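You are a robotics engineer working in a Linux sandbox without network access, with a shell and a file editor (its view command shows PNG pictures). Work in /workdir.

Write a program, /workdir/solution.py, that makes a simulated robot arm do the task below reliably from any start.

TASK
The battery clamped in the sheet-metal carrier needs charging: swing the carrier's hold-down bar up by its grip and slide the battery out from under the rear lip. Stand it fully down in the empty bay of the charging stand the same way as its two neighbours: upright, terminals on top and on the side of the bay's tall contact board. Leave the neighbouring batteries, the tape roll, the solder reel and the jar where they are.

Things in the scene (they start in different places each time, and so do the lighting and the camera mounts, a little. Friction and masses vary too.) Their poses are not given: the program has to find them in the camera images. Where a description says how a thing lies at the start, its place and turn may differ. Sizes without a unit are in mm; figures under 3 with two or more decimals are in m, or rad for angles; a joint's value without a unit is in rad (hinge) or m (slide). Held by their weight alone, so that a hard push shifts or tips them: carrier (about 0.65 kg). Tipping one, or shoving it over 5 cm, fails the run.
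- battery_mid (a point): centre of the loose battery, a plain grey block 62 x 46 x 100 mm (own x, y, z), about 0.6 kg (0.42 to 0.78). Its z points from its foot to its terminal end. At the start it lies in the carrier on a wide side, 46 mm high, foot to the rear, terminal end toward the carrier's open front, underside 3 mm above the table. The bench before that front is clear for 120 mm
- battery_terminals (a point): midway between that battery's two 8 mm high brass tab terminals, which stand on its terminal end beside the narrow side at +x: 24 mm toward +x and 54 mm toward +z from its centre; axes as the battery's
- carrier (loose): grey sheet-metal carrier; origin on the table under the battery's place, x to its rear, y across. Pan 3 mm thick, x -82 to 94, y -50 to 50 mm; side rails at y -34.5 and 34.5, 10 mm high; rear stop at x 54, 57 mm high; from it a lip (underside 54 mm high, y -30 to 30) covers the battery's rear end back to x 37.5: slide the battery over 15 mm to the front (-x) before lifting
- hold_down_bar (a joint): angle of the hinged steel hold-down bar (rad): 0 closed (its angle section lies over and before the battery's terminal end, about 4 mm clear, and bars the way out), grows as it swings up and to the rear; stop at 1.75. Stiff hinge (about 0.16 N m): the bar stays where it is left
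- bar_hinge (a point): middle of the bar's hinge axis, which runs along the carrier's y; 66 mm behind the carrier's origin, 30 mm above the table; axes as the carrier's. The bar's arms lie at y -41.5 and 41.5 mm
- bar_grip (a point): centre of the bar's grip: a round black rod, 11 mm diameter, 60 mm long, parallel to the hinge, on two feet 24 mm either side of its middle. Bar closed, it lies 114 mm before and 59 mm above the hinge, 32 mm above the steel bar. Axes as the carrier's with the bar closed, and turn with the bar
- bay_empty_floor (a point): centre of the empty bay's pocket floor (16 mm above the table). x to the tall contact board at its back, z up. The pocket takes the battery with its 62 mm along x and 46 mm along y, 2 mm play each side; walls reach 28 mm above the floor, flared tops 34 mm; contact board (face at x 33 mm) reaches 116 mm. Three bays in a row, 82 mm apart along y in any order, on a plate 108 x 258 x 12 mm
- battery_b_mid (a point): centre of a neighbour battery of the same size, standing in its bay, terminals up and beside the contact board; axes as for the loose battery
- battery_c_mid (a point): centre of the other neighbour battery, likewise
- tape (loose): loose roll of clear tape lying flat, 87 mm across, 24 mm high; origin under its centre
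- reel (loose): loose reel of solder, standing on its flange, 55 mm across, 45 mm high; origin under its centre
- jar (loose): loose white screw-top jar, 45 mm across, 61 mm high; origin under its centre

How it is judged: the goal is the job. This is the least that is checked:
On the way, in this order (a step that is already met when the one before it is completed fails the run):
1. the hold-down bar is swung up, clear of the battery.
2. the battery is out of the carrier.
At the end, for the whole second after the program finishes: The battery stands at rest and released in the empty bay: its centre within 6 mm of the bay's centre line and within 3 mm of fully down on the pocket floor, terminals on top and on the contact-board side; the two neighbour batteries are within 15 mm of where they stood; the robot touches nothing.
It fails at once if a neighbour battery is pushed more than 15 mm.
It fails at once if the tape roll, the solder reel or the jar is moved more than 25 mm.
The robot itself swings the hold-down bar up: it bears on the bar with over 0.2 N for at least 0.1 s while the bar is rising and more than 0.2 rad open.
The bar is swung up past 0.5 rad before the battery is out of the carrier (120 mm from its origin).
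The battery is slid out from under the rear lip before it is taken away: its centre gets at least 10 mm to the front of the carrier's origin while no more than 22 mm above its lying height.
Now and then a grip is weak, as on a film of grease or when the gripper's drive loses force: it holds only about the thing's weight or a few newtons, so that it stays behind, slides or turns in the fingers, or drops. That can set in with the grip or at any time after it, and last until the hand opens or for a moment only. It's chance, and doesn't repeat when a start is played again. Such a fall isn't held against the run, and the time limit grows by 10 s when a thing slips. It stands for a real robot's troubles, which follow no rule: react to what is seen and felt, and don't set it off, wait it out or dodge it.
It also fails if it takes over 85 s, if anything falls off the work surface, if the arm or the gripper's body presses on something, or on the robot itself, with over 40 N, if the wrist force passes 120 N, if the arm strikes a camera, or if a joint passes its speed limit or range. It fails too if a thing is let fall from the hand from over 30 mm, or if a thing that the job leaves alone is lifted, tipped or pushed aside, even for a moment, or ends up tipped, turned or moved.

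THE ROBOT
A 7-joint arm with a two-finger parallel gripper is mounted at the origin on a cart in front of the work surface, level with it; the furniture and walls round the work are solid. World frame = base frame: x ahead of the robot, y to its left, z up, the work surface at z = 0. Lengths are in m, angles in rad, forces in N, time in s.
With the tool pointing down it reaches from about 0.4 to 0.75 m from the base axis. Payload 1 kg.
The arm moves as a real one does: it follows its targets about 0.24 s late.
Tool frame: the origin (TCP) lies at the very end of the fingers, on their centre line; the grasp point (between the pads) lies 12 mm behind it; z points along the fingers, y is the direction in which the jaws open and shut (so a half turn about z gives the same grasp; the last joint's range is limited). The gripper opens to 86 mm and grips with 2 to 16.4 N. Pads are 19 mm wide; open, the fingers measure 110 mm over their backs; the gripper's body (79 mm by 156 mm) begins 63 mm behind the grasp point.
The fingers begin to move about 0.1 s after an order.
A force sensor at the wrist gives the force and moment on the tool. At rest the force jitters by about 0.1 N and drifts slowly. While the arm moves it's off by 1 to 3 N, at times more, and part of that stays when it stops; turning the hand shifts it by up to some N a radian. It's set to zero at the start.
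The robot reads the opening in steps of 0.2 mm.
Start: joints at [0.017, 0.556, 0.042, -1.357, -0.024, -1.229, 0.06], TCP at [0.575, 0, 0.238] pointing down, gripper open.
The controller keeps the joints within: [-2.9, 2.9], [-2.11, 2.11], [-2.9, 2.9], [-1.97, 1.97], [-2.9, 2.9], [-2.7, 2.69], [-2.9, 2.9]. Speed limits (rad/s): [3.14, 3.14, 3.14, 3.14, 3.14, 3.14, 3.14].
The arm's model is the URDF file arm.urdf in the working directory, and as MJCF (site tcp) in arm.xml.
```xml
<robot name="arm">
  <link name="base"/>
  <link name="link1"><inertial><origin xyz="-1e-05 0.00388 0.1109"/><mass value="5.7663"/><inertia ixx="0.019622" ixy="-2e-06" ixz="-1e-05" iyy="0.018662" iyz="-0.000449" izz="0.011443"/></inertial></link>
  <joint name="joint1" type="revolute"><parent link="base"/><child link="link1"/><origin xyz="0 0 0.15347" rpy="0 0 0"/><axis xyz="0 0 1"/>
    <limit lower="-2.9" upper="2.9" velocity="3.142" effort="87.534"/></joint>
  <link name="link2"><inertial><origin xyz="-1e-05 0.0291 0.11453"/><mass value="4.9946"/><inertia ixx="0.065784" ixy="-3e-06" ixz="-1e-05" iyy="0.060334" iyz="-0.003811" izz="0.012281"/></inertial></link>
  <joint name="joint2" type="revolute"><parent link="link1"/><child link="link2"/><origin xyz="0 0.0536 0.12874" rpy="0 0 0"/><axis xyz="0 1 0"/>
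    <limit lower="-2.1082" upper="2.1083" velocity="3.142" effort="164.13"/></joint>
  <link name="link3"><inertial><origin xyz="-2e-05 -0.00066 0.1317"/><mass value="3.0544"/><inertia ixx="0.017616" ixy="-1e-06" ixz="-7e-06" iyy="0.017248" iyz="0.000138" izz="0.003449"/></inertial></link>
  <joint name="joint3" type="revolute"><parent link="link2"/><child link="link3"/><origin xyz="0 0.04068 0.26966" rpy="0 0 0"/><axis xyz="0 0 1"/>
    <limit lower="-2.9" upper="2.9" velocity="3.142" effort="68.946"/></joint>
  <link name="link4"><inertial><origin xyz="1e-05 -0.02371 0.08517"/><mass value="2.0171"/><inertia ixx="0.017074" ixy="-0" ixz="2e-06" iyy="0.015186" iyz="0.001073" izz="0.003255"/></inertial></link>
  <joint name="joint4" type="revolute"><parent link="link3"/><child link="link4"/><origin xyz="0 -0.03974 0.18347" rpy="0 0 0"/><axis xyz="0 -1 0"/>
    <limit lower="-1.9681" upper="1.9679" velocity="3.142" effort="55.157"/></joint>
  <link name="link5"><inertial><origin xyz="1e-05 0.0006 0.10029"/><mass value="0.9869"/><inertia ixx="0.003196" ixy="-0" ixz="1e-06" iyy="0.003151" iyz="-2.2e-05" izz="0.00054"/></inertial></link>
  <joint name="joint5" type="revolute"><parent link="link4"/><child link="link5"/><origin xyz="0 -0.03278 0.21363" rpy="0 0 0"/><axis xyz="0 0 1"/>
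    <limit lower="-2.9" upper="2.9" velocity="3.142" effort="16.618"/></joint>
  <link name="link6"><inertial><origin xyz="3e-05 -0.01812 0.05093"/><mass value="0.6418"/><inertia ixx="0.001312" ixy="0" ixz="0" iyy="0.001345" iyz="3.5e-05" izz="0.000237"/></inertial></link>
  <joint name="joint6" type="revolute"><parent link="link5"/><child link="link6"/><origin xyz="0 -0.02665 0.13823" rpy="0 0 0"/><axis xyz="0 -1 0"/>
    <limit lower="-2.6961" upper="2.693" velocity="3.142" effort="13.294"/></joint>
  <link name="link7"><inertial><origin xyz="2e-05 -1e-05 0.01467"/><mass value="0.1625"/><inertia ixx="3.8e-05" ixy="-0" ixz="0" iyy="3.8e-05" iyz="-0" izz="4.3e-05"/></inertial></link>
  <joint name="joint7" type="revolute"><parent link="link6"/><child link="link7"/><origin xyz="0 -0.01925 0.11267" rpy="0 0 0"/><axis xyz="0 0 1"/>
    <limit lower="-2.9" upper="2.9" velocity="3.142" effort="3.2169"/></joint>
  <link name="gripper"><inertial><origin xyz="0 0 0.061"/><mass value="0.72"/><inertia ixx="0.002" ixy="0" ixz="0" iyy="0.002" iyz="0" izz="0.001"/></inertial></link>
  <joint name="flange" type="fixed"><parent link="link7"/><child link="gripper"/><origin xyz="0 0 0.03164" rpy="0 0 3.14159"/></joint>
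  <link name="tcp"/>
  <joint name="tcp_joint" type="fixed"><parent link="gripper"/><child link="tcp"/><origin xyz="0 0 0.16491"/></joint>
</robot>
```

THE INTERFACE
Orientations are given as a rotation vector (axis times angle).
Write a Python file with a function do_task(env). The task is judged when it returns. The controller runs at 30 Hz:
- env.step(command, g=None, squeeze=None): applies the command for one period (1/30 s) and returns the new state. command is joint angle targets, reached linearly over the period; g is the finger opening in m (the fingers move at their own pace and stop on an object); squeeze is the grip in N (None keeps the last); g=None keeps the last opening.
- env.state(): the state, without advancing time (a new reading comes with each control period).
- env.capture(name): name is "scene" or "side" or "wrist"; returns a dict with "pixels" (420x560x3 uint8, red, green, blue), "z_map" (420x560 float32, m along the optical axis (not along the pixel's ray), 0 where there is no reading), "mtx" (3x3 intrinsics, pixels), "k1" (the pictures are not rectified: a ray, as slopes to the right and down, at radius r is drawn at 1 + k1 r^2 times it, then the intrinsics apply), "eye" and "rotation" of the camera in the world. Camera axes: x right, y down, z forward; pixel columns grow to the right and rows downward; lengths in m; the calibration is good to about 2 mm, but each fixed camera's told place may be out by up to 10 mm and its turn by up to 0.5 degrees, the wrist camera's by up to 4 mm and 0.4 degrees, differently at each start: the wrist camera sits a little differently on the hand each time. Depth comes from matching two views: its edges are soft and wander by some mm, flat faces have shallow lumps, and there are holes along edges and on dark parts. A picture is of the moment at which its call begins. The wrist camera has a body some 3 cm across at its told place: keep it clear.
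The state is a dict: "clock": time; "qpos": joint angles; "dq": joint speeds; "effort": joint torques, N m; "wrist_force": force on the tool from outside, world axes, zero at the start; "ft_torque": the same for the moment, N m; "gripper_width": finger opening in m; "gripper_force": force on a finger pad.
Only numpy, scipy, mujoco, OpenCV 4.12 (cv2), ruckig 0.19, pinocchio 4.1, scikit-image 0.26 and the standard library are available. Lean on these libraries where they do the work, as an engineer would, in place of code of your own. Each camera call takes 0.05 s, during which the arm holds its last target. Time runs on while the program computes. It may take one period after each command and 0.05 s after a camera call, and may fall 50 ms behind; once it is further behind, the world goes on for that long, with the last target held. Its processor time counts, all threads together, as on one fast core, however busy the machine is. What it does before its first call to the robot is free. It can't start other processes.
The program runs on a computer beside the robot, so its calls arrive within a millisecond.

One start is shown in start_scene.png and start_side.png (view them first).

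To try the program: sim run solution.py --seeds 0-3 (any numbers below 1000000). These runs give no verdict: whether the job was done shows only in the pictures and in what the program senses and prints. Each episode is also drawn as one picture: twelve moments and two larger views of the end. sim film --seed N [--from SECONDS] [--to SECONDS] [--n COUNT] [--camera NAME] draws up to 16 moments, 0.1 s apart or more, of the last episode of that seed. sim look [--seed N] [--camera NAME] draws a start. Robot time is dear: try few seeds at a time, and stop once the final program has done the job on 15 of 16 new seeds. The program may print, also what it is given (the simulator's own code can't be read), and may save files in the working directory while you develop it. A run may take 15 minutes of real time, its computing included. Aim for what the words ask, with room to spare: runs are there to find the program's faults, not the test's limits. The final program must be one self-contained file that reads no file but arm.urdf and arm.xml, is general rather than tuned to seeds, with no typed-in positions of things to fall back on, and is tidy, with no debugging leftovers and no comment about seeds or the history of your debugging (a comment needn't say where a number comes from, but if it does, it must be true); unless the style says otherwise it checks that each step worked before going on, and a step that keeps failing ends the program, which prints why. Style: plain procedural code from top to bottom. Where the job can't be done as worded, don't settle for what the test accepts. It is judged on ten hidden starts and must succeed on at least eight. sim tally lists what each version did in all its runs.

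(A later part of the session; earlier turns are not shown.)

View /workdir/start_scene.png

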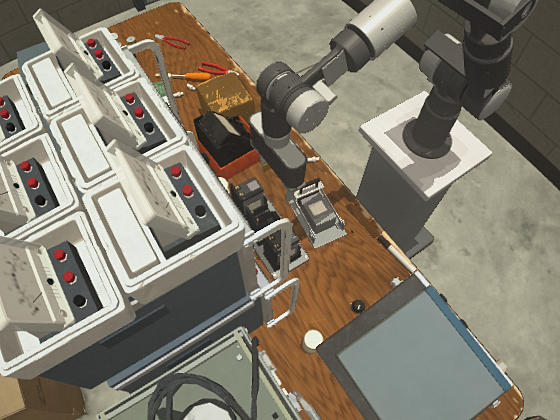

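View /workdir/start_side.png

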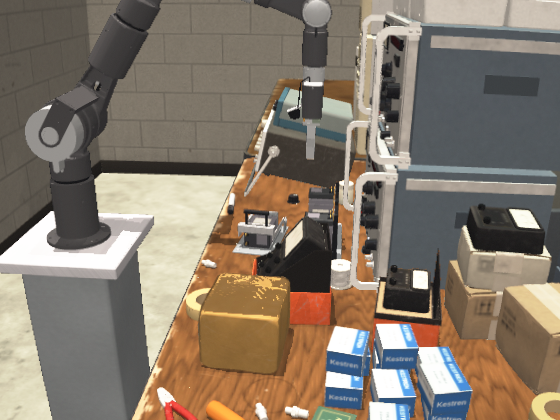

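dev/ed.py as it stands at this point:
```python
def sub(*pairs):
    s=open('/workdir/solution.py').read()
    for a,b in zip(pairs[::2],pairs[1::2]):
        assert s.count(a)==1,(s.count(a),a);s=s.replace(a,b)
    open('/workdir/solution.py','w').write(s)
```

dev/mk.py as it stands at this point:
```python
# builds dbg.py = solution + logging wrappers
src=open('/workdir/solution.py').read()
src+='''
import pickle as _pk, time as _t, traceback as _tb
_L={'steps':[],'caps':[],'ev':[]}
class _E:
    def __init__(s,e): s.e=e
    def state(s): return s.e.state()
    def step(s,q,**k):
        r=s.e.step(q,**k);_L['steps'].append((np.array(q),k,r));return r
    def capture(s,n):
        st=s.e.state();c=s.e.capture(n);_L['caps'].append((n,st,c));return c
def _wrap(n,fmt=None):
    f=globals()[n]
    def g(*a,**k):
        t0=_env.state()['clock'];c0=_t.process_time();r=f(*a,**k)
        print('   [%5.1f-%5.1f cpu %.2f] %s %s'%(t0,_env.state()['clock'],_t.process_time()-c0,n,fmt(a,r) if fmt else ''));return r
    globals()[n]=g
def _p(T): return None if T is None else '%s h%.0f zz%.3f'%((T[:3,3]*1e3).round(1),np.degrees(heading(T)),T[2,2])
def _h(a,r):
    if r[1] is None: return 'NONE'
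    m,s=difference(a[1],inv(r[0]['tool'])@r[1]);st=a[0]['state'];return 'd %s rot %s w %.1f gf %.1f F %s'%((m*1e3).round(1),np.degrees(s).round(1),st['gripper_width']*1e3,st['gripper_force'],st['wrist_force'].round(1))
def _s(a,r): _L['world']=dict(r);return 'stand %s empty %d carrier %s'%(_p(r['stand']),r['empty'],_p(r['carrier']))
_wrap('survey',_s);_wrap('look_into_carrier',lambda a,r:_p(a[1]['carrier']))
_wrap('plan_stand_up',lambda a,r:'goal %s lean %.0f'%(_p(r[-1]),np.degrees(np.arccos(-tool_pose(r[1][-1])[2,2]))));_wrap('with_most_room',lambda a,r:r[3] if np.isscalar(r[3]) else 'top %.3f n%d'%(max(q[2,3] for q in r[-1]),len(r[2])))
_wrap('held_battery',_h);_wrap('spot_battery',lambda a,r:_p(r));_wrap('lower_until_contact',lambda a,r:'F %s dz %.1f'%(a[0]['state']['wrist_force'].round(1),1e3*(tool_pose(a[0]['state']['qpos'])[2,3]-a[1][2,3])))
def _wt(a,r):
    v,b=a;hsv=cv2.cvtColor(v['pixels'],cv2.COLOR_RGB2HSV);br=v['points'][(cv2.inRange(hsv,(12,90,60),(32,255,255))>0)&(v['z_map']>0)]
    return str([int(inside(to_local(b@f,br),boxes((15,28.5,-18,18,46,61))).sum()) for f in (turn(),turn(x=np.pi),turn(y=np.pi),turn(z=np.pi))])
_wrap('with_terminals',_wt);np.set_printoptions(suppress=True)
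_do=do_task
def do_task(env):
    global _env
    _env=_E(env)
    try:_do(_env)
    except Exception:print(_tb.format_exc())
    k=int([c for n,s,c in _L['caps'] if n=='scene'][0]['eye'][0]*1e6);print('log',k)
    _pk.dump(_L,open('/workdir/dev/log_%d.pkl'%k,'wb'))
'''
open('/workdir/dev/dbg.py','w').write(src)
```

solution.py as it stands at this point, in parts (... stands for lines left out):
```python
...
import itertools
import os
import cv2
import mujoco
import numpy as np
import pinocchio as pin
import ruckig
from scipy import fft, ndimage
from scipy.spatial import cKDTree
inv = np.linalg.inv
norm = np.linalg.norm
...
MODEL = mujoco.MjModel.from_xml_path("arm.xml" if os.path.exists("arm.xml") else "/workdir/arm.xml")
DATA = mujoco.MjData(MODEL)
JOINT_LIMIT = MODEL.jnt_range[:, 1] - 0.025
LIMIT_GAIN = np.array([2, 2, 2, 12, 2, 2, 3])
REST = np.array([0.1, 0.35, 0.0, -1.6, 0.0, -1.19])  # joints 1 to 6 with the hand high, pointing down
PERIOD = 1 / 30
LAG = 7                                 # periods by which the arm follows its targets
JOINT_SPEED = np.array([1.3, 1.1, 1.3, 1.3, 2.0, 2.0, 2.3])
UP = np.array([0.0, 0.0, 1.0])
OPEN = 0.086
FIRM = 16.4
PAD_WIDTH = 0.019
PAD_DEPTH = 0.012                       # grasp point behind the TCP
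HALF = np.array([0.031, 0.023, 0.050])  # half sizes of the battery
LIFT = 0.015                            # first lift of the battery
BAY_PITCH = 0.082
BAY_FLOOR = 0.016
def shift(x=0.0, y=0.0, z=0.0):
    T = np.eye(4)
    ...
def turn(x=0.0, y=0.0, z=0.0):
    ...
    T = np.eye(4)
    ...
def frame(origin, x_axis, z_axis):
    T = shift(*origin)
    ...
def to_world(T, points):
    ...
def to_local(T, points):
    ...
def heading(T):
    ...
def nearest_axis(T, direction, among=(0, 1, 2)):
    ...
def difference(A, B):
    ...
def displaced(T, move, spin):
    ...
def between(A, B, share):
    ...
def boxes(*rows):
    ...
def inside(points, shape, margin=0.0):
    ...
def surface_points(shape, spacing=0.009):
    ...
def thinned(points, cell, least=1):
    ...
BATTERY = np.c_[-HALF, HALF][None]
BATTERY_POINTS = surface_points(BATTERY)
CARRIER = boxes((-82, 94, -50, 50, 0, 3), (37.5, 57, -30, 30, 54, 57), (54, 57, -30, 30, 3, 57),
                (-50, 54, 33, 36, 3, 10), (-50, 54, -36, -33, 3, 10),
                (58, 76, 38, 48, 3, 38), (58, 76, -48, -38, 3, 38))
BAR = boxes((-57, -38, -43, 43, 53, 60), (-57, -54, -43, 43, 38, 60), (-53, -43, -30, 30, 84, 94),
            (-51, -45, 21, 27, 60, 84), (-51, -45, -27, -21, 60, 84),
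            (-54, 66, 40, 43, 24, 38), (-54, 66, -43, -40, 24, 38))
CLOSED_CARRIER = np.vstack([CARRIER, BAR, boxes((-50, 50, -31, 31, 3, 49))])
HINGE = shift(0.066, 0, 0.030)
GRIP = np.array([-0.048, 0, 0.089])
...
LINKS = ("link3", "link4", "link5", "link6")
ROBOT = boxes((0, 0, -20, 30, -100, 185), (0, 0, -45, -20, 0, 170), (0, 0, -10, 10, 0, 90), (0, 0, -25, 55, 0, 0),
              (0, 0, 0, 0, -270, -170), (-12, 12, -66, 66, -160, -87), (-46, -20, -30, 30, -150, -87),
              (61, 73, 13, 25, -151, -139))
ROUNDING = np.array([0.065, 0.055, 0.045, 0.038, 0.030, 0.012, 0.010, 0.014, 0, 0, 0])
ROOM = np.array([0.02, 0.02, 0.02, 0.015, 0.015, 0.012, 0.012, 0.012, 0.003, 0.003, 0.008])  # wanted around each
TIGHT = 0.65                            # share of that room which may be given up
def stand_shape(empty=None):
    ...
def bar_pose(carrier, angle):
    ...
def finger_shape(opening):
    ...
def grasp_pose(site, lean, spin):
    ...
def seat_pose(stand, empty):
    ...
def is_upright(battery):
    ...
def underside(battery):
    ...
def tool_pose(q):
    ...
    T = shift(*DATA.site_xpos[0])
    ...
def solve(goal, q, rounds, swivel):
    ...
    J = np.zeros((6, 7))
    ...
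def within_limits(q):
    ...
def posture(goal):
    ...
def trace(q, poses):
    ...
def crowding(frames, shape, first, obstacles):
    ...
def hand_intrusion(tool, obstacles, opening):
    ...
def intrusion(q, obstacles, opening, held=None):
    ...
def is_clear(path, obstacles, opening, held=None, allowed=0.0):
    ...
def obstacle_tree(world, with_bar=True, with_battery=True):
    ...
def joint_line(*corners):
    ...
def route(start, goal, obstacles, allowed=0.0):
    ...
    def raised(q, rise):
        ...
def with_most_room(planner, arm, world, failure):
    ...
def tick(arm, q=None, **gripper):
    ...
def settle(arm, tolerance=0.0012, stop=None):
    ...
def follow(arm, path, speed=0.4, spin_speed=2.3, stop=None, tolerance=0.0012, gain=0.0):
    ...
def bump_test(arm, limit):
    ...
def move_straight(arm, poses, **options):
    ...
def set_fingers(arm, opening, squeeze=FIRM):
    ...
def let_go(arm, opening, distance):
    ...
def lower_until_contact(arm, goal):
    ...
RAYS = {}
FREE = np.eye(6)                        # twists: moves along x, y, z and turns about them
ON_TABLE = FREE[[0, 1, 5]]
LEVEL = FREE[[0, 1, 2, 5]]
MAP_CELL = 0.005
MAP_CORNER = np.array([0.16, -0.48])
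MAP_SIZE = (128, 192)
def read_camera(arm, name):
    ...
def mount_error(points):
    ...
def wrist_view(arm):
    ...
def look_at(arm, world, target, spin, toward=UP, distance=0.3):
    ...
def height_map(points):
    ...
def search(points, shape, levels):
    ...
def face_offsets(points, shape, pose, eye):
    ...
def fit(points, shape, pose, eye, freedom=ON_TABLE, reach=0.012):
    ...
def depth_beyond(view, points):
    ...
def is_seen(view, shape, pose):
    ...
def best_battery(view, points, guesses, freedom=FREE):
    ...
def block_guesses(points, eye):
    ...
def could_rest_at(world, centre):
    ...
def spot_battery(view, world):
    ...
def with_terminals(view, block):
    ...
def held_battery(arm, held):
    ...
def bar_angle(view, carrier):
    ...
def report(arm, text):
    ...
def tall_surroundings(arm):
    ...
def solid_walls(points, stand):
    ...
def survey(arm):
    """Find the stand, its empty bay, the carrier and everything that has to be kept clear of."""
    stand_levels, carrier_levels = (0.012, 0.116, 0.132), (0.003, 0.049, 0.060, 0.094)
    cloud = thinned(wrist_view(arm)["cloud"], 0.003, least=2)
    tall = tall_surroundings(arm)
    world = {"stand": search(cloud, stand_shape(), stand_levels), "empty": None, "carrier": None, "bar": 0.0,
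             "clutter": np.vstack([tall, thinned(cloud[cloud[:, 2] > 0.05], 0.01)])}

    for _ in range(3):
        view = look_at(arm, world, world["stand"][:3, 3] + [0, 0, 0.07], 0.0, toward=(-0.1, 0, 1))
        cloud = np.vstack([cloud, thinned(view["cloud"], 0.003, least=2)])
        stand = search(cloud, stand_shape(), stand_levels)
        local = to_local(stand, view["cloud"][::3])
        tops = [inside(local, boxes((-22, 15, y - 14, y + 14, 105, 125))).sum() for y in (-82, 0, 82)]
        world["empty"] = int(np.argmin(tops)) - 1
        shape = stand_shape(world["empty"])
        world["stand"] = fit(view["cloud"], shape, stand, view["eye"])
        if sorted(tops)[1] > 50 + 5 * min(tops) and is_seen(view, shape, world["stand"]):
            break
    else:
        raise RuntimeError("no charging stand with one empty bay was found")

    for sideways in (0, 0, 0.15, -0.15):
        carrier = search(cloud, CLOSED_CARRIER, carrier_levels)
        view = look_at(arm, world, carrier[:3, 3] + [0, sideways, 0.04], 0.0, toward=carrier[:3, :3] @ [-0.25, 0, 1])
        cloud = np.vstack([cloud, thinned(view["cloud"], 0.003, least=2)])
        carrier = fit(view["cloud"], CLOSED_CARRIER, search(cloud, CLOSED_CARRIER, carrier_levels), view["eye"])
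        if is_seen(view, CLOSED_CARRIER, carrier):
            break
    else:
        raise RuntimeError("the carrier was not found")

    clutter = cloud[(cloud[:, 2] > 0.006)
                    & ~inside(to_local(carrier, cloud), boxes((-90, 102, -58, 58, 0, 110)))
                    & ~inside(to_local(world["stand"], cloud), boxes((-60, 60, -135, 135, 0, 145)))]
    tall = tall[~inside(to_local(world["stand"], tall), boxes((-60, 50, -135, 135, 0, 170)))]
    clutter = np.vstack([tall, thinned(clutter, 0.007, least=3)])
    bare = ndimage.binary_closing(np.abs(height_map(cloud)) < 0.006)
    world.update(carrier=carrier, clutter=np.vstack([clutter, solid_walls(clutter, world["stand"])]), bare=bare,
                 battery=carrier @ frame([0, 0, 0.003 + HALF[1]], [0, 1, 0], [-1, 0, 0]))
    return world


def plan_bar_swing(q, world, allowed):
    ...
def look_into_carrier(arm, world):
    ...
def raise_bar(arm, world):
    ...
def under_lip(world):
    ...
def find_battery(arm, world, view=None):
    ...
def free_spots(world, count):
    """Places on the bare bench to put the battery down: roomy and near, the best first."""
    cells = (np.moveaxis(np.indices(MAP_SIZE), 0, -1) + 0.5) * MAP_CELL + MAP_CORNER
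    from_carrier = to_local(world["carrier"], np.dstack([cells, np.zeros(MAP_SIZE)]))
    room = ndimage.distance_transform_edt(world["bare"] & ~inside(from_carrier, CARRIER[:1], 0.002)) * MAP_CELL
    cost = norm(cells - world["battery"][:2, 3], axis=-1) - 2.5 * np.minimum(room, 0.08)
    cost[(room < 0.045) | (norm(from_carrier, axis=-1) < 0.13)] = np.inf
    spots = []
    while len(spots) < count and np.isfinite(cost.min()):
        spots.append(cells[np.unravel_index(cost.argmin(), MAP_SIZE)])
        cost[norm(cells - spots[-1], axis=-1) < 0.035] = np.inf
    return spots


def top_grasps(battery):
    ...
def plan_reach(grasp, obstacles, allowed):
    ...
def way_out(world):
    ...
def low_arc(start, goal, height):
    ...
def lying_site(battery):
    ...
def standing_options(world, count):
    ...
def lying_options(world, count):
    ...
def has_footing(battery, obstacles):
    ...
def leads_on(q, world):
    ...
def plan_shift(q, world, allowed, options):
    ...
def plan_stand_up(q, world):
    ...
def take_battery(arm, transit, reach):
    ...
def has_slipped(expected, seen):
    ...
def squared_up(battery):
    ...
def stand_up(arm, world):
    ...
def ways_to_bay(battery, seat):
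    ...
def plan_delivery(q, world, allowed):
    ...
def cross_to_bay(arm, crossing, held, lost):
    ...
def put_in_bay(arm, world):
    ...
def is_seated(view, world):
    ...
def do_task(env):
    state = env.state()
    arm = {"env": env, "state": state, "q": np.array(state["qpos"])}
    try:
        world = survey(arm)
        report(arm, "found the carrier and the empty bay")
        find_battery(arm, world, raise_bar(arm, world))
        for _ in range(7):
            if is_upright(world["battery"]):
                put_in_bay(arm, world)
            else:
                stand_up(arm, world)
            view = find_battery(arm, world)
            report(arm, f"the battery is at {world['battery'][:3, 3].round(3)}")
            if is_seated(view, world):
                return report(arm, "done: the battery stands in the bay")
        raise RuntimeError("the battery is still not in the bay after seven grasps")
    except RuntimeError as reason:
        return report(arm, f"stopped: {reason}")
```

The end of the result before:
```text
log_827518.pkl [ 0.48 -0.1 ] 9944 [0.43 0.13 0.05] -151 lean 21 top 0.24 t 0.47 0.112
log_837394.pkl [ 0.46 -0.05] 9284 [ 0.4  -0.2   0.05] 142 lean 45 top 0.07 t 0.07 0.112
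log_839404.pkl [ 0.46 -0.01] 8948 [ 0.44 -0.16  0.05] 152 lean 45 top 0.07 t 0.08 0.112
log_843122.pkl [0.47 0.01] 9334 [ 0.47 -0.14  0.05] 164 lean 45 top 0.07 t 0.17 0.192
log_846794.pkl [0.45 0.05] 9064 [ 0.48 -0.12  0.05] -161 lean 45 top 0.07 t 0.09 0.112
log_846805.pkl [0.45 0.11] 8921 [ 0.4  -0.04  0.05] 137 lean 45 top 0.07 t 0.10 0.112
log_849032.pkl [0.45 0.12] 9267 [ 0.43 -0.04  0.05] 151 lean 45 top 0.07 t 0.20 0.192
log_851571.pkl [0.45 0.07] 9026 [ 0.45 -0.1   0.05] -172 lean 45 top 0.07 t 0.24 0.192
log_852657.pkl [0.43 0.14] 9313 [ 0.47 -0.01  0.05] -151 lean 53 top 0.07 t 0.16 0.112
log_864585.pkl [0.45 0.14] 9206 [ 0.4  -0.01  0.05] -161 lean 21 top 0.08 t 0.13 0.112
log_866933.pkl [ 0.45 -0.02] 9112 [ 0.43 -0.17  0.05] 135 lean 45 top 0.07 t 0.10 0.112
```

```bash
cd /workdir/dev; python3 - <<'E'
from ed import sub
sub('''    bare = ndimage.binary_closing(np.abs(height_map(cloud)) < 0.006)
''','''    heights = height_map(cloud)
''',''' bare=bare,
''','''
                 bare=ndimage.binary_closing(np.abs(heights) < 0.006),
                 from_edge=ndimage.distance_transform_edt((heights == -1) | (heights > -0.008)) * MAP_CELL,
''','''    cost[(room < 0.045)''','''    cost -= 1.5 * np.minimum(world["from_edge"], 0.11)
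    cost[(room < 0.045)''','roomy and near, the best first','roomy, near and away from the edge, the best first')
s=open('mk.py').read().replace("r=s.e.step(q,**k);","r=s.e.step(q,**k);assert r['clock']<83;");open('mk.py','w').write(s)
E
cd ..; python3 dev/mk.py; sim run dev/dbg.py --seeds 22,12,13,40,41,42 > dev/r.txt; cut -c1-170 dev/r.txt | grep -v -e with_term -e "battery is at" -e drawn -e "found the"
```

```text
seed 22: ran (82.53 s, 4.58 s of it while the program computed)
  peaks (forces smoothed over 0.04 s; joint_speed as a share of its limit): {'wrist_N': 7.22, 'joint_speed': 0.73}
  printed:
       [  0.0-  3.1 cpu 0.43] survey stand [603.9 119.5   0. ] h4 zz1.000 empty 0 carrier [475.  -98.5   0. ] h102 zz1.000
       [  3.1-  3.1 cpu 0.02] with_most_room 1.62
       [ 10.2- 12.5 cpu 0.07] look_into_carrier [ 474.7 -100.     0. ] h102 zz1.000
     12.5 s  the bar stands at 1.59 rad
       [ 12.5- 12.5 cpu 0.03] spot_battery [ 473.3 -100.5   25.7] h13 zz-0.000
       [ 12.6- 13.0 cpu 0.34] plan_stand_up goal [432.5 107.5  50. ] h-150 zz1.000 lean 21
       [ 17.1- 17.2 cpu 0.03] held_battery d [-12.9  -0.   -4.2] rot [-0.   0.2  0. ] w 61.9 gf 16.4 F [ 2.5  0.2 -6.3]
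     17.2 s  the battery stayed behind
       [ 17.2- 18.1 cpu 0.01] lower_until_contact F [ 1.9  0.  -6.5] dz 1.1
       [ 19.4- 20.9 cpu 0.06] look_into_carrier [ 474.9 -100.1    0. ] h102 zz1.000
       [ 20.9- 20.9 cpu 0.03] spot_battery [ 471.1 -100.8   25.7] h12 zz0.001
       [ 21.0- 21.5 cpu 0.39] plan_stand_up goal [432.5 107.5  50. ] h-151 zz1.000 lean 21
       [ 25.6- 25.7 cpu 0.03] held_battery d [-12.2  -0.   -4.1] rot [-0.   0.2  0. ] w 61.9 gf 16.4 F [ 2.2  0.1 -6.3]
     25.7 s  the battery stayed behind
       [ 25.7- 26.6 cpu 0.01] lower_until_contact F [ 2.4 -0.  -6.7] dz 1.0
       [ 28.0- 29.4 cpu 0.06] look_into_carrier [ 470.2 -101.4    0. ] h103 zz1.000
       [ 29.4- 29.4 cpu 0.03] spot_battery [ 468.6 -101.7   25.7] h-168 zz-0.000
       [ 29.5- 30.0 cpu 0.37] plan_stand_up goal [432.5 107.5  50. ] h-151 zz1.000 lean 21
       [ 34.1- 34.1 cpu 0.03] held_battery d [-10.6  -0.   -3.5] rot [-0.   0.3  0. ] w 61.9 gf 16.4 F [ 2.4  0.4 -6.4]
     34.1 s  the battery stayed behind
       [ 34.1- 35.1 cpu 0.01] lower_until_contact F [ 1.9  0.1 -6.3] dz 1.0
       [ 36.4- 37.7 cpu 0.06] look_into_carrier [ 468.8 -101.8    0. ] h102 zz1.000
       [ 37.7- 37.7 cpu 0.03] spot_battery [ 466.  -102.6   25.7] h-168 zz0.004
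       [ 37.8- 38.2 cpu 0.41] plan_stand_up goal [432.5 107.5  50. ] h-151 zz1.000 lean 20
       [ 42.4- 42.4 cpu 0.03] held_battery d [-10.1  -0.   -1.1] rot [-0.   0.2  0. ] w 61.9 gf 16.4 F [ 4.   0.5 -3. ]
     42.4 s  the battery stayed behind
       [ 42.4- 43.5 cpu 0.01] lower_until_contact F [1.7 0.1 3.7] dz 0.9
       [ 44.8- 46.0 cpu 0.06] look_into_carrier [ 466.5 -102.     0. ] h102 zz1.000
       [ 46.0- 46.0 cpu 0.03] spot_battery [ 464.7 -102.4   25.7] h12 zz0.002
       [ 46.1- 46.6 cpu 0.41] plan_stand_up goal [432.5 107.5  50. ] h-151 zz1.000 lean 21
       [ 50.7- 50.8 cpu 0.03] held_battery d [-9.6 -0.  -3. ] rot [-0.   0.3  0. ] w 61.9 gf 16.4 F [ 2.5  0.2 -6.6]
     50.8 s  the battery stayed behind
       [ 50.8- 52.0 cpu 0.01] lower_until_contact F [ 0.7  0.4 -1.8] dz 0.6
       [ 53.3- 54.6 cpu 0.06] look_into_carrier [ 465.6 -101.3    0. ] h102 zz1.000
       [ 54.6- 54.6 cpu 0.03] spot_battery [ 461.6 -102.1   25.7] h12 zz0.003
       [ 54.6- 55.2 cpu 0.43] plan_stand_up goal [432.5 107.5  50. ] h-151 zz1.000 lean 20
       [ 59.3- 59.4 cpu 0.03] held_battery d [-9.1 -0.  -2.9] rot [-0.   0.6  0. ] w 61.9 gf 16.4 F [ 2.4  0.1 -6.4]
     59.4 s  the battery stayed behind
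       [ 59.4- 60.3 cpu 0.01] lower_until_contact F [ 2.2  0.2 -5.9] dz 1.0
       [ 61.7- 62.9 cpu 0.06] look_into_carrier [ 459.5 -102.6    0. ] h103 zz1.000
       [ 62.9- 62.9 cpu 0.03] spot_battery [ 460.8 -102.3   25.6] h-167 zz0.002
       [ 63.0- 63.8 cpu 0.70] plan_stand_up goal [417.5 102.5  50. ] h-150 zz1.000 lean 27
       [ 68.8- 68.9 cpu 0.03] held_battery d [ 2.   0.  -0.1] rot [0.  0.2 0. ] w 61.9 gf 16.4 F [ 0.5  1.9 -4.8]
       [ 70.0- 70.0 cpu 0.03] held_battery d [ 2.   0.  -0.2] rot [0.  0.2 0. ] w 61.9 gf 16.4 F [ 0.3  2.  -5.5]
       [ 71.0- 71.0 cpu 0.03] held_battery d [ 2.   0.  -0.1] rot [0.  0.3 0. ] w 61.9 gf 16.4 F [ 0.2  1.7 -5.4]
       [ 75.8- 75.9 cpu 0.03] held_battery d [ 3.9  0.  -0.4] rot [0.  0.2 0. ] w 61.9 gf 16.4 F [ 1.2  0.1 -6.4]
       [ 75.9- 77.5 cpu 0.01] lower_until_contact F [-0.8  3.2  5.5] dz 3.4
       [ 81.1- 81.1 cpu 0.03] spot_battery [419.3 102.6  50.2] h31 zz1.000
     81.1 s  stopped: the battery is still not in the bay after seven grasps
    log 827518
seed 12: ran (43.41 s, 0.71 s of it while the program computed)
  peaks (forces smoothed over 0.04 s; joint_speed as a share of its limit): {'wrist_N': 6.87, 'joint_speed': 0.73}
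  printed:
       [  0.0-  3.2 cpu 0.41] survey stand [601.4  12.2   0. ] h-4 zz1.000 empty 0 carrier [452.4 143.6   0. ] h58 zz1.000
       [  3.2-  3.2 cpu 0.03] with_most_room 1.62
       [ 10.2- 12.7 cpu 0.08] look_into_carrier [451.6 148.1   0. ] h58 zz1.000
     12.7 s  the bar stands at 1.59 rad
       [ 12.7- 12.7 cpu 0.03] spot_battery [452.2 147.4  24. ] h149 zz0.002
       [ 12.7- 12.9 cpu 0.14] plan_stand_up goal [397.5  -2.5  50. ] h-160 zz1.000 lean 21
       [ 18.1- 18.1 cpu 0.03] held_battery d [ 1.5  0.  -2.4] rot [0.  0.2 0. ] w 61.9 gf 16.4 F [ 1.6  0.9 -3.8]
       [ 19.2- 19.3 cpu 0.03] held_battery d [ 1.6  0.  -2.5] rot [0.  0.4 0. ] w 61.9 gf 16.4 F [ 1.4  1.5 -3.7]
       [ 20.3- 20.4 cpu 0.03] held_battery d [ 1.5  0.  -2.5] rot [0.  0.3 0. ] w 61.9 gf 16.4 F [ 1.5  1.2 -3.3]
       [ 23.1- 23.2 cpu 0.02] held_battery d [ 0.7  0.  -4.3] rot [0.  0.4 0. ] w 61.9 gf 16.4 F [ 0.4  0.2 -4.7]
       [ 23.2- 24.9 cpu 0.01] lower_until_contact F [0.3 2.6 4.8] dz 3.2
       [ 28.6- 28.6 cpu 0.02] spot_battery [399.    1.   49.9] h-159 zz1.000
       [ 28.7- 28.7 cpu 0.04] with_most_room top 0.112 n1
       [ 32.3- 32.3 cpu 0.02] held_battery d [-0.   0.   0.3] rot [ 0.  -0.2 -0. ] w 45.9 gf 16.4 F [ 1.6  0.2 -3.5]
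       [ 33.3- 33.3 cpu 0.02] held_battery d [-0.1 -0.   0.4] rot [ 0.  -0.2 -0. ] w 45.9 gf 16.4 F [ 1.5  1.1 -3.7]
       [ 36.5- 36.5 cpu 0.03] held_battery d [-0.9 -0.   0.4] rot [ 0.  -0.6 -0. ] w 45.9 gf 16.4 F [-0.3  0.5 -4. ]
       [ 37.2- 39.6 cpu 0.02] lower_until_contact F [-1.3 -0.1  4.5] dz 1.6
       [ 39.6- 39.6 cpu 0.02] held_battery d [-0.  0. -0.] rot [ 0.  -0.4 -0. ] w 45.9 gf 16.4 F [-1.3 -0.1  4.5]
       [ 42.0- 42.0 cpu 0.03] spot_battery [602.3  12.1  65.8] h176 zz1.000
     42.0 s  done: the battery stands in the bay
    log 864585
seed 13: ran (70.61 s, 3.04 s of it while the program computed)
  peaks (forces smoothed over 0.04 s; joint_speed as a share of its limit): {'wrist_N': 6.1, 'joint_speed': 0.73}
  printed:
       [  0.0-  3.1 cpu 0.43] survey stand [595.4 108.5   0. ] h-5 zz1.000 empty 1 carrier [453.6  65.5   0. ] h81 zz1.000
       [  3.1-  3.1 cpu 0.04] with_most_room 1.62
       [ 10.4- 12.8 cpu 0.08] look_into_carrier [450.8  65.3   0. ] h81 zz1.000
     12.8 s  the bar stands at 1.62 rad
       [ 12.8- 12.8 cpu 0.03] spot_battery [451.1  65.2  25. ] h171 zz-0.002
       [ 12.9- 13.2 cpu 0.25] plan_stand_up goal [447.5 -97.5  50. ] h-172 zz1.000 lean 45
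       [ 17.0- 17.1 cpu 0.03] held_battery d [-6.9 -0.  -6.7] rot [ 0.  -0.1 -0. ] w 61.9 gf 16.4 F [ 3.2 -4.3 -8.2]
     17.1 s  the battery stayed behind
       [ 17.1- 18.1 cpu 0.01] lower_until_contact F [ 3.4 -4.3 -7.1] dz 0.9
       [ 19.4- 20.6 cpu 0.06] look_into_carrier [452.3  65.2   0. ] h81 zz1.000
       [ 20.6- 20.6 cpu 0.03] spot_battery [448.4  65.7  25.1] h-9 zz0.002
       [ 20.6- 20.9 cpu 0.17] plan_stand_up goal [447.5 -97.5  50. ] h171 zz1.000 lean 45
       [ 25.0- 25.0 cpu 0.03] held_battery d [-6.9 -0.  -6.8] rot [-0.  -0.1  0. ] w 61.9 gf 16.4 F [ 2.1 -4.  -8.4]
     25.0 s  the battery stayed behind
       [ 25.0- 26.0 cpu 0.01] lower_until_contact F [ 1.3 -3.9 -7.8] dz 0.8
       [ 27.3- 28.4 cpu 0.05] look_into_carrier [450.   65.5   0. ] h82 zz1.000
       [ 28.4- 28.4 cpu 0.03] spot_battery [446.8  65.8  25. ] h171 zz-0.003
       [ 28.5- 28.8 cpu 0.25] plan_stand_up goal [447.5 -97.5  50. ] h-171 zz1.000 lean 45
       [ 32.7- 32.8 cpu 0.03] held_battery d [-6.  -0.  -5.8] rot [-0. -0.  0.] w 61.9 gf 16.4 F [ 2.7 -4.4 -8.2]
     32.8 s  the battery stayed behind
       [ 32.8- 33.7 cpu 0.01] lower_until_contact F [ 2.8 -4.3 -8. ] dz 0.9
       [ 35.1- 36.2 cpu 0.06] look_into_carrier [448.2  65.9   0. ] h81 zz1.000
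       [ 36.2- 36.2 cpu 0.03] spot_battery [445.6  66.2  25.1] h172 zz0.003
       [ 36.3- 36.6 cpu 0.25] plan_stand_up goal [447.5 -97.5  50. ] h-171 zz1.000 lean 45
       [ 40.7- 40.8 cpu 0.03] held_battery d [-7.2 -0.  -7.1] rot [-0.  -0.1  0. ] w 61.9 gf 16.4 F [ 3.  -4.5 -8.2]
     40.8 s  the battery stayed behind
       [ 40.8- 42.1 cpu 0.01] lower_until_contact F [ 1.6 -3.8 -6.7] dz 0.3
       [ 43.4- 44.5 cpu 0.06] look_into_carrier [444.3  66.7   0. ] h81 zz1.000
       [ 44.5- 44.5 cpu 0.03] spot_battery [443.6  66.8  25. ] h171 zz-0.002
       [ 44.6- 44.9 cpu 0.26] plan_stand_up goal [447.5 -97.5  50. ] h-172 zz1.000 lean 45
       [ 49.2- 49.2 cpu 0.03] held_battery d [-7.2 -0.  -7.4] rot [-0. -0.  0.] w 61.9 gf 16.4 F [ 2.2 -4.1 -8.2]
     49.2 s  the battery stayed behind
       [ 49.2- 50.3 cpu 0.01] lower_until_contact F [ 1.7 -3.9 -7.7] dz 0.2
       [ 51.6- 52.8 cpu 0.05] look_into_carrier [444.7  66.7   0. ] h80 zz1.000
       [ 52.8- 52.8 cpu 0.03] spot_battery [441.4  67.1  25.1] h170 zz-0.002
       [ 52.8- 53.2 cpu 0.28] plan_stand_up goal [442.5 -97.5  50. ] h-173 zz1.000 lean 45
       [ 57.4- 57.4 cpu 0.03] held_battery d [-7.  -0.  -6.9] rot [ 0.  -0.1  0. ] w 62.1 gf 16.3 F [ 2. -4. -8.]
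     57.4 s  the battery stayed behind
       [ 57.4- 58.5 cpu 0.01] lower_until_contact F [ 1.5 -3.7 -7.6] dz 0.4
       [ 59.8- 61.0 cpu 0.06] look_into_carrier [440.9  67.    0. ] h81 zz1.000
       [ 61.0- 61.0 cpu 0.03] spot_battery [439.4  67.   25. ] h-8 zz0.001
       [ 61.0- 61.3 cpu 0.26] plan_stand_up goal [447.5 -97.5  50. ] h-171 zz1.000 lean 45
       [ 65.5- 65.6 cpu 0.03] held_battery d [-6.8 -0.  -6.9] rot [-0.  -0.1  0. ] w 61.9 gf 16.4 F [ 1.8 -4.3 -7.9]
     65.6 s  the battery stayed behind
       [ 65.6- 66.7 cpu 0.01] lower_until_contact F [ 1.5 -4.4 -8. ] dz 0.2
       [ 68.0- 69.2 cpu 0.06] look_into_carrier [440.6  66.7   0. ] h81 zz1.000
       [ 69.2- 69.2 cpu 0.03] spot_battery [438.   67.   25.1] h171 zz-0.004
     69.2 s  stopped: the battery is still not in the bay after seven grasps
    log 851571
seed 40: ran (65.13 s, 1.36 s of it while the program computed)
  peaks (forces smoothed over 0.04 s; joint_speed as a share of its limit): {'wrist_N': 9.83, 'joint_speed': 0.73}
  printed:
       [  0.0-  3.0 cpu 0.42] survey stand [607.2  26.    0. ] h-1 zz1.000 empty -1 carrier [456.2 104.4   0. ] h78 zz1.000
       [  3.0-  3.1 cpu 0.06] with_most_room 1.45
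       [ 10.0- 12.4 cpu 0.07] look_into_carrier [456.8 108.4   0. ] h78 zz1.000
     12.4 s  the bar stands at 1.44 rad
       [ 12.4- 12.4 cpu 0.03] spot_battery [456.4 108.5  25.2] h168 zz0.001
       [ 12.4- 12.6 cpu 0.13] plan_stand_up goal [452.5 -57.5  50. ] h-158 zz1.000 lean 45
       [ 16.6- 16.6 cpu 0.02] held_battery d [-6.  -0.  -5.8] rot [ 0.   0.4 -0. ] w 61.9 gf 16.4 F [-0.  -1.2 -5.2]
     16.6 s  the battery stayed behind
       [ 16.6- 17.8 cpu 0.01] lower_until_contact F [-0.9 -1.9 -5. ] dz 0.2
       [ 19.2- 20.3 cpu 0.05] look_into_carrier [457.2 108.4   0. ] h78 zz1.000
       [ 20.3- 20.3 cpu 0.03] spot_battery [454.7 108.9  25.1] h167 zz-0.001
       [ 20.3- 20.6 cpu 0.16] plan_stand_up goal [452.5 -57.5  50. ] h-159 zz1.000 lean 45
       [ 24.7- 24.7 cpu 0.03] held_battery d [-6.3 -0.  -5.9] rot [0.  0.4 0. ] w 61.9 gf 16.4 F [ 0.  -1.5 -5.2]
     24.7 s  the battery stayed behind
       [ 24.7- 25.8 cpu 0.01] lower_until_contact F [-0.6 -1.9 -5.3] dz 0.4
       [ 27.1- 28.3 cpu 0.05] look_into_carrier [454.1 109.    0. ] h78 zz1.000
       [ 28.3- 28.3 cpu 0.03] spot_battery [452.3 109.2  25.1] h168 zz-0.003
       [ 28.3- 28.4 cpu 0.06] plan_stand_up goal [437.5 -52.5  50. ] h151 zz1.000 lean 45
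       [ 32.5- 32.6 cpu 0.03] held_battery d [-6.  -0.  -5.7] rot [ 0.   0.3 -0. ] w 61.9 gf 16.4 F [ 0.2 -1.3 -5.2]
     32.6 s  the battery stayed behind
       [ 32.6- 33.6 cpu 0.01] lower_until_contact F [-0.6 -1.4 -5. ] dz 0.5
       [ 34.9- 36.0 cpu 0.06] look_into_carrier [452.1 109.3   0. ] h78 zz1.000
       [ 36.0- 36.0 cpu 0.03] spot_battery [451.3 109.4  25.1] h168 zz-0.002
       [ 36.1- 36.2 cpu 0.07] plan_stand_up goal [432.5 -52.5  50. ] h151 zz1.000 lean 45
       [ 40.1- 40.2 cpu 0.03] held_battery d [-5.6 -0.  -5.3] rot [-0.   0.3  0. ] w 61.9 gf 16.4 F [ 0.  -1.7 -5.3]
       [ 41.2- 41.3 cpu 0.03] held_battery d [-1.3 -0.  -0.9] rot [-0.   0.3 -0. ] w 61.9 gf 16.4 F [-0.2 -1.5 -5.6]
       [ 42.2- 42.2 cpu 0.03] held_battery d [-1.4 -0.  -1.1] rot [ 0.   0.2 -0. ] w 61.9 gf 16.4 F [-0.3 -0.9 -5.2]
       [ 44.7- 44.8 cpu 0.03] held_battery d [-5.5 -0.  -1.9] rot [-0.  -0.1  0. ] w 61.9 gf 16.4 F [ 0.4  0.3 -4.5]
       [ 44.8- 46.5 cpu 0.01] lower_until_contact F [1.2 3.9 8.3] dz 2.1
       [ 49.7- 49.7 cpu 0.02] spot_battery [432.2 -52.8  50. ] h-28 zz1.000
       [ 49.8- 49.8 cpu 0.02] with_most_room top 0.112 n4
       [ 53.2- 53.3 cpu 0.03] held_battery d [-0.5 -0.   0.1] rot [-0.  -0.5  0. ] w 46.0 gf 16.4 F [-0.3 -0.9 -5.6]
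       [ 55.8- 55.9 cpu 0.03] held_battery d [-1.2  0.   0.6] rot [-0.  -0.5  0. ] w 46.0 gf 16.4 F [ 0.3 -0.7 -4.4]
       [ 57.8- 57.9 cpu 0.03] held_battery d [-1. -0.  0.] rot [-0.  -0.1  0. ] w 46.0 gf 16.4 F [-0.7 -0.7 -4.9]
       [ 58.9- 61.2 cpu 0.02] lower_until_contact F [-3.6  0.3  7.3] dz 1.7
       [ 61.2- 61.3 cpu 0.03] held_battery d [-0.2 -0.  -0.1] rot [-0.  -0.3  0. ] w 45.9 gf 16.3 F [-3.6  0.3  7.3]
       [ 63.7- 63.7 cpu 0.03] spot_battery [605.2 -57.5  66. ] h178 zz1.000
     63.7 s  done: the battery stands in the bay
    log 870176
seed 41: ran (67.88 s, 1.54 s of it while the program computed)
  peaks (forces smoothed over 0.04 s; joint_speed as a share of its limit): {'wrist_N': 7.53, 'joint_speed': 0.73}
  printed:
       [  0.0-  3.3 cpu 0.43] survey stand [590.  119.5   0. ] h4 zz1.000 empty -1 carrier [443.9  39.8   0. ] h103 zz1.000
       [  3.3-  3.3 cpu 0.02] with_most_room 1.62
       [ 10.5- 12.9 cpu 0.08] look_into_carrier [443.6  37.9   0. ] h102 zz1.000
     12.9 s  the bar stands at 1.56 rad
       [ 12.9- 12.9 cpu 0.03] spot_battery [441.   37.1  23.3] h12 zz-0.001
       [ 13.0- 13.1 cpu 0.10] plan_stand_up goal [ 472.5 -122.5   50. ] h-168 zz1.000 lean 45
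       [ 16.9- 16.9 cpu 0.03] held_battery d [-6.4 -0.  -6.1] rot [-0.  -0.1 -0. ] w 61.9 gf 16.4 F [ 1.3 -0.7 -7.2]
     16.9 s  the battery stayed behind
       [ 16.9- 17.9 cpu 0.01] lower_until_contact F [ 0.5 -0.6 -7. ] dz 0.7
       [ 19.2- 20.4 cpu 0.06] look_into_carrier [442.1  38.3   0. ] h102 zz1.000
       [ 20.4- 20.4 cpu 0.03] spot_battery [439.5  37.5  23.4] h12 zz0.001
       [ 20.5- 20.6 cpu 0.09] plan_stand_up goal [ 467.5 -122.5   50. ] h-168 zz1.000 lean 45
       [ 24.4- 24.4 cpu 0.04] held_battery d [-7.6 -0.  -7.2] rot [ 0.  -0.1  0. ] w 61.9 gf 16.4 F [ 1.2 -0.6 -7.6]
     24.4 s  the battery stayed behind
       [ 24.4- 25.4 cpu 0.01] lower_until_contact F [ 1.3 -0.3 -7.3] dz 0.7
       [ 26.8- 27.9 cpu 0.06] look_into_carrier [440.2  38.5   0. ] h102 zz1.000
       [ 27.9- 27.9 cpu 0.03] spot_battery [437.5  37.9  23.4] h12 zz0.000
       [ 28.0- 28.1 cpu 0.09] plan_stand_up goal [ 467.5 -122.5   50. ] h-168 zz1.000 lean 45
       [ 32.2- 32.3 cpu 0.03] held_battery d [-8.9 -0.  -8.7] rot [ 0.  -0.2 -0. ] w 61.9 gf 16.4 F [ 0.7 -0.9 -7.6]
     32.3 s  the battery stayed behind
       [ 32.3- 33.2 cpu 0.01] lower_until_contact F [ 0.4 -0.7 -7.4] dz 0.9
       [ 34.5- 35.7 cpu 0.06] look_into_carrier [437.6  38.5   0. ] h102 zz1.000
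       [ 35.7- 35.7 cpu 0.03] spot_battery [435.5  37.8  23.4] h13 zz0.000
       [ 35.7- 35.9 cpu 0.09] plan_stand_up goal [ 462.5 -122.5   50. ] h-167 zz1.000 lean 45
       [ 40.0- 40.0 cpu 0.03] held_battery d [-9.2 -0.  -8.8] rot [-0.  -0.2  0. ] w 61.9 gf 16.4 F [ 0.9 -0.7 -7.5]
     40.0 s  the battery stayed behind
       [ 40.0- 40.9 cpu 0.01] lower_until_contact F [ 0.7 -0.9 -7. ] dz 0.8
       [ 42.3- 43.5 cpu 0.06] look_into_carrier [436.5  38.5   0. ] h103 zz1.000
       [ 43.5- 43.5 cpu 0.03] spot_battery [434.1  38.   23.4] h13 zz0.002
       [ 43.5- 43.6 cpu 0.09] plan_stand_up goal [ 462.5 -122.5   50. ] h-167 zz1.000 lean 45
       [ 47.4- 47.5 cpu 0.03] held_battery d [-8.8 -0.  -8.4] rot [ 0.  -0.1 -0. ] w 61.9 gf 16.4 F [ 1.9 -0.8 -8. ]
     47.5 s  the battery stayed behind
       [ 47.5- 48.4 cpu 0.01] lower_until_contact F [ 2.3 -0.3 -7. ] dz 0.9
       [ 49.8- 50.9 cpu 0.06] look_into_carrier [435.6  39.4   0. ] h102 zz1.000
       [ 50.9- 50.9 cpu 0.03] spot_battery [432.4  38.7  23.4] h12 zz0.002
       [ 51.0- 51.1 cpu 0.09] plan_stand_up goal [ 457.5 -122.5   50. ] h-168 zz1.000 lean 45
       [ 55.2- 55.3 cpu 0.03] held_battery d [-9.6 -0.  -9.2] rot [-0.  0. -0.] w 61.9 gf 16.4 F [ 1.3 -0.5 -7.7]
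     55.3 s  the battery stayed behind
       [ 55.3- 56.3 cpu 0.01] lower_until_contact F [ 0.4 -0.9 -7.6] dz 0.5
       [ 57.6- 58.8 cpu 0.05] look_into_carrier [432.9  39.1   0. ] h102 zz1.000
       [ 58.8- 58.8 cpu 0.03] spot_battery [430.5  38.6  23.4] h12 zz0.004
       [ 58.8- 58.9 cpu 0.09] plan_stand_up goal [ 457.5 -122.5   50. ] h-168 zz1.000 lean 45
       [ 63.0- 63.1 cpu 0.03] held_battery d [-9.6 -0.  -9.2] rot [-0.   0.1  0. ] w 61.9 gf 16.4 F [ 1.1 -0.8 -7.7]
     63.1 s  the battery stayed behind
       [ 63.1- 64.0 cpu 0.01] lower_until_contact F [ 0.3 -0.6 -7.5] dz 1.0
       [ 65.3- 66.5 cpu 0.05] look_into_carrier [432.1  39.6   0. ] h102 zz1.000
       [ 66.5- 66.5 cpu 0.03] spot_battery [429.7  39.   23.4] h12 zz0.003
     66.6 s  stopped: the battery is still not in the bay after seven grasps
    log 837683
seed 42: ran (66.01 s, 1.48 s of it while the program computed)
  peaks (forces smoothed over 0.04 s; joint_speed as a share of its limit): {'wrist_N': 7.03, 'joint_speed': 0.73}
  printed:
       [  0.0-  2.8 cpu 0.47] survey stand [611.6  22.4   0. ] h4 zz1.000 empty 0 carrier [457.1   3.8   0. ] h109 zz1.000
       [  2.8-  2.8 cpu 0.02] with_most_room 1.62
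       [  9.9- 12.3 cpu 0.08] look_into_carrier [456.3   2.6   0. ] h109 zz1.000
     12.3 s  the bar stands at 1.59 rad
       [ 12.3- 12.3 cpu 0.03] spot_battery [457.3   3.   25.2] h-161 zz0.003
       [ 12.3- 12.5 cpu 0.16] plan_stand_up goal [457.5 187.5  50. ] h-126 zz1.000 lean 45
       [ 16.2- 16.3 cpu 0.03] held_battery d [-7.2 -0.  -4.9] rot [ 0. -0. -0.] w 61.9 gf 16.4 F [-1.3  3.3 -0.9]
     16.3 s  the battery stayed behind
       [ 16.3- 17.4 cpu 0.01] lower_until_contact F [-1.3  1.7  5.9] dz 1.0
       [ 18.7- 19.9 cpu 0.06] look_into_carrier [458.6   2.6   0. ] h110 zz1.000
       [ 19.9- 19.9 cpu 0.03] spot_battery [455.6   1.4  25.3] h19 zz0.001
       [ 20.0- 20.2 cpu 0.15] plan_stand_up goal [457.5 187.5  50. ] h-126 zz1.000 lean 45
       [ 24.2- 24.2 cpu 0.04] held_battery d [-5.8 -0.  -5.8] rot [-0.  0.  0.] w 61.9 gf 16.4 F [-2.3  2.5 -3.4]
     24.2 s  the battery stayed behind
       [ 24.2- 25.2 cpu 0.01] lower_until_contact F [-2.6  2.4 -3.6] dz 1.0
       [ 26.5- 27.7 cpu 0.06] look_into_carrier [456.   2.   0.] h110 zz1.000
       [ 27.7- 27.7 cpu 0.03] spot_battery [454.1   1.3  25.3] h-159 zz0.004
       [ 27.7- 27.9 cpu 0.15] plan_stand_up goal [452.5 187.5  50. ] h-125 zz1.000 lean 45
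       [ 31.7- 31.8 cpu 0.03] held_battery d [-5.9 -0.  -6. ] rot [-0. -0.  0.] w 61.9 gf 16.3 F [-1.2  3.  -3.6]
     31.8 s  the battery stayed behind
       [ 31.8- 32.7 cpu 0.01] lower_until_contact F [-2.5  2.4 -3.9] dz 0.9
       [ 34.1- 35.2 cpu 0.06] look_into_carrier [455.2   1.7   0. ] h111 zz1.000
       [ 35.2- 35.2 cpu 0.03] spot_battery [451.5   0.3  25.3] h21 zz0.004
       [ 35.3- 35.5 cpu 0.11] plan_stand_up goal [ 492.5 -147.5   50. ] h-56 zz1.000 lean 45
       [ 40.6- 40.6 cpu 0.03] held_battery d [-5.4 -0.  -3.6] rot [0.  0.8 0. ] w 61.9 gf 16.4 F [-0.3  1.8 -4.6]
       [ 41.7- 41.8 cpu 0.03] held_battery d [-4.7 -0.  -3.1] rot [0.  0.8 0. ] w 61.9 gf 16.4 F [-0.9  0.8 -5.1]
       [ 42.7- 42.8 cpu 0.03] held_battery d [-2.  -0.  -0.4] rot [0.  0.6 0. ] w 61.9 gf 16.4 F [-1.1  1.3 -5. ]
       [ 45.9- 46.0 cpu 0.03] held_battery d [-1.5 -0.  -0.6] rot [-0.   0.6  0. ] w 61.9 gf 16.4 F [ 1.7  1.4 -4. ]
       [ 46.0- 47.2 cpu 0.01] lower_until_contact F [ 1.7  1.8 -3.3] dz 0.6
       [ 51.2- 51.2 cpu 0.02] spot_battery [ 494.6 -144.    50.5] h-54 zz1.000
       [ 51.2- 51.3 cpu 0.04] with_most_room top 0.112 n4
       [ 55.0- 55.0 cpu 0.03] held_battery d [-1.1 -0.  -0.1] rot [-0.  -0.1 -0. ] w 46.2 gf 16.3 F [ 0.9 -2.4 -4.6]
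       [ 56.7- 56.7 cpu 0.02] held_battery d [-0.6 -0.   0.9] rot [ 0.  0. -0.] w 46.2 gf 16.3 F [ 0.9  0.4 -4.8]
       [ 59.0- 59.1 cpu 0.03] held_battery d [-1.6 -0.  -0.3] rot [ 0.  -0.4 -0. ] w 46.2 gf 16.3 F [ 1.  -0.  -4.9]
       [ 59.9- 62.1 cpu 0.02] lower_until_contact F [-1.5 -0.9  5.8] dz 1.7
       [ 62.1- 62.2 cpu 0.02] held_battery d [0.2 0.  0.1] rot [ 0.  -0.2 -0. ] w 46.2 gf 16.3 F [-1.5 -0.9  5.8]
       [ 64.6- 64.6 cpu 0.03] spot_battery [611.7  23.1  66.5] h3 zz1.000
     64.6 s  done: the battery stands in the bay
    log 859792
6 run
```

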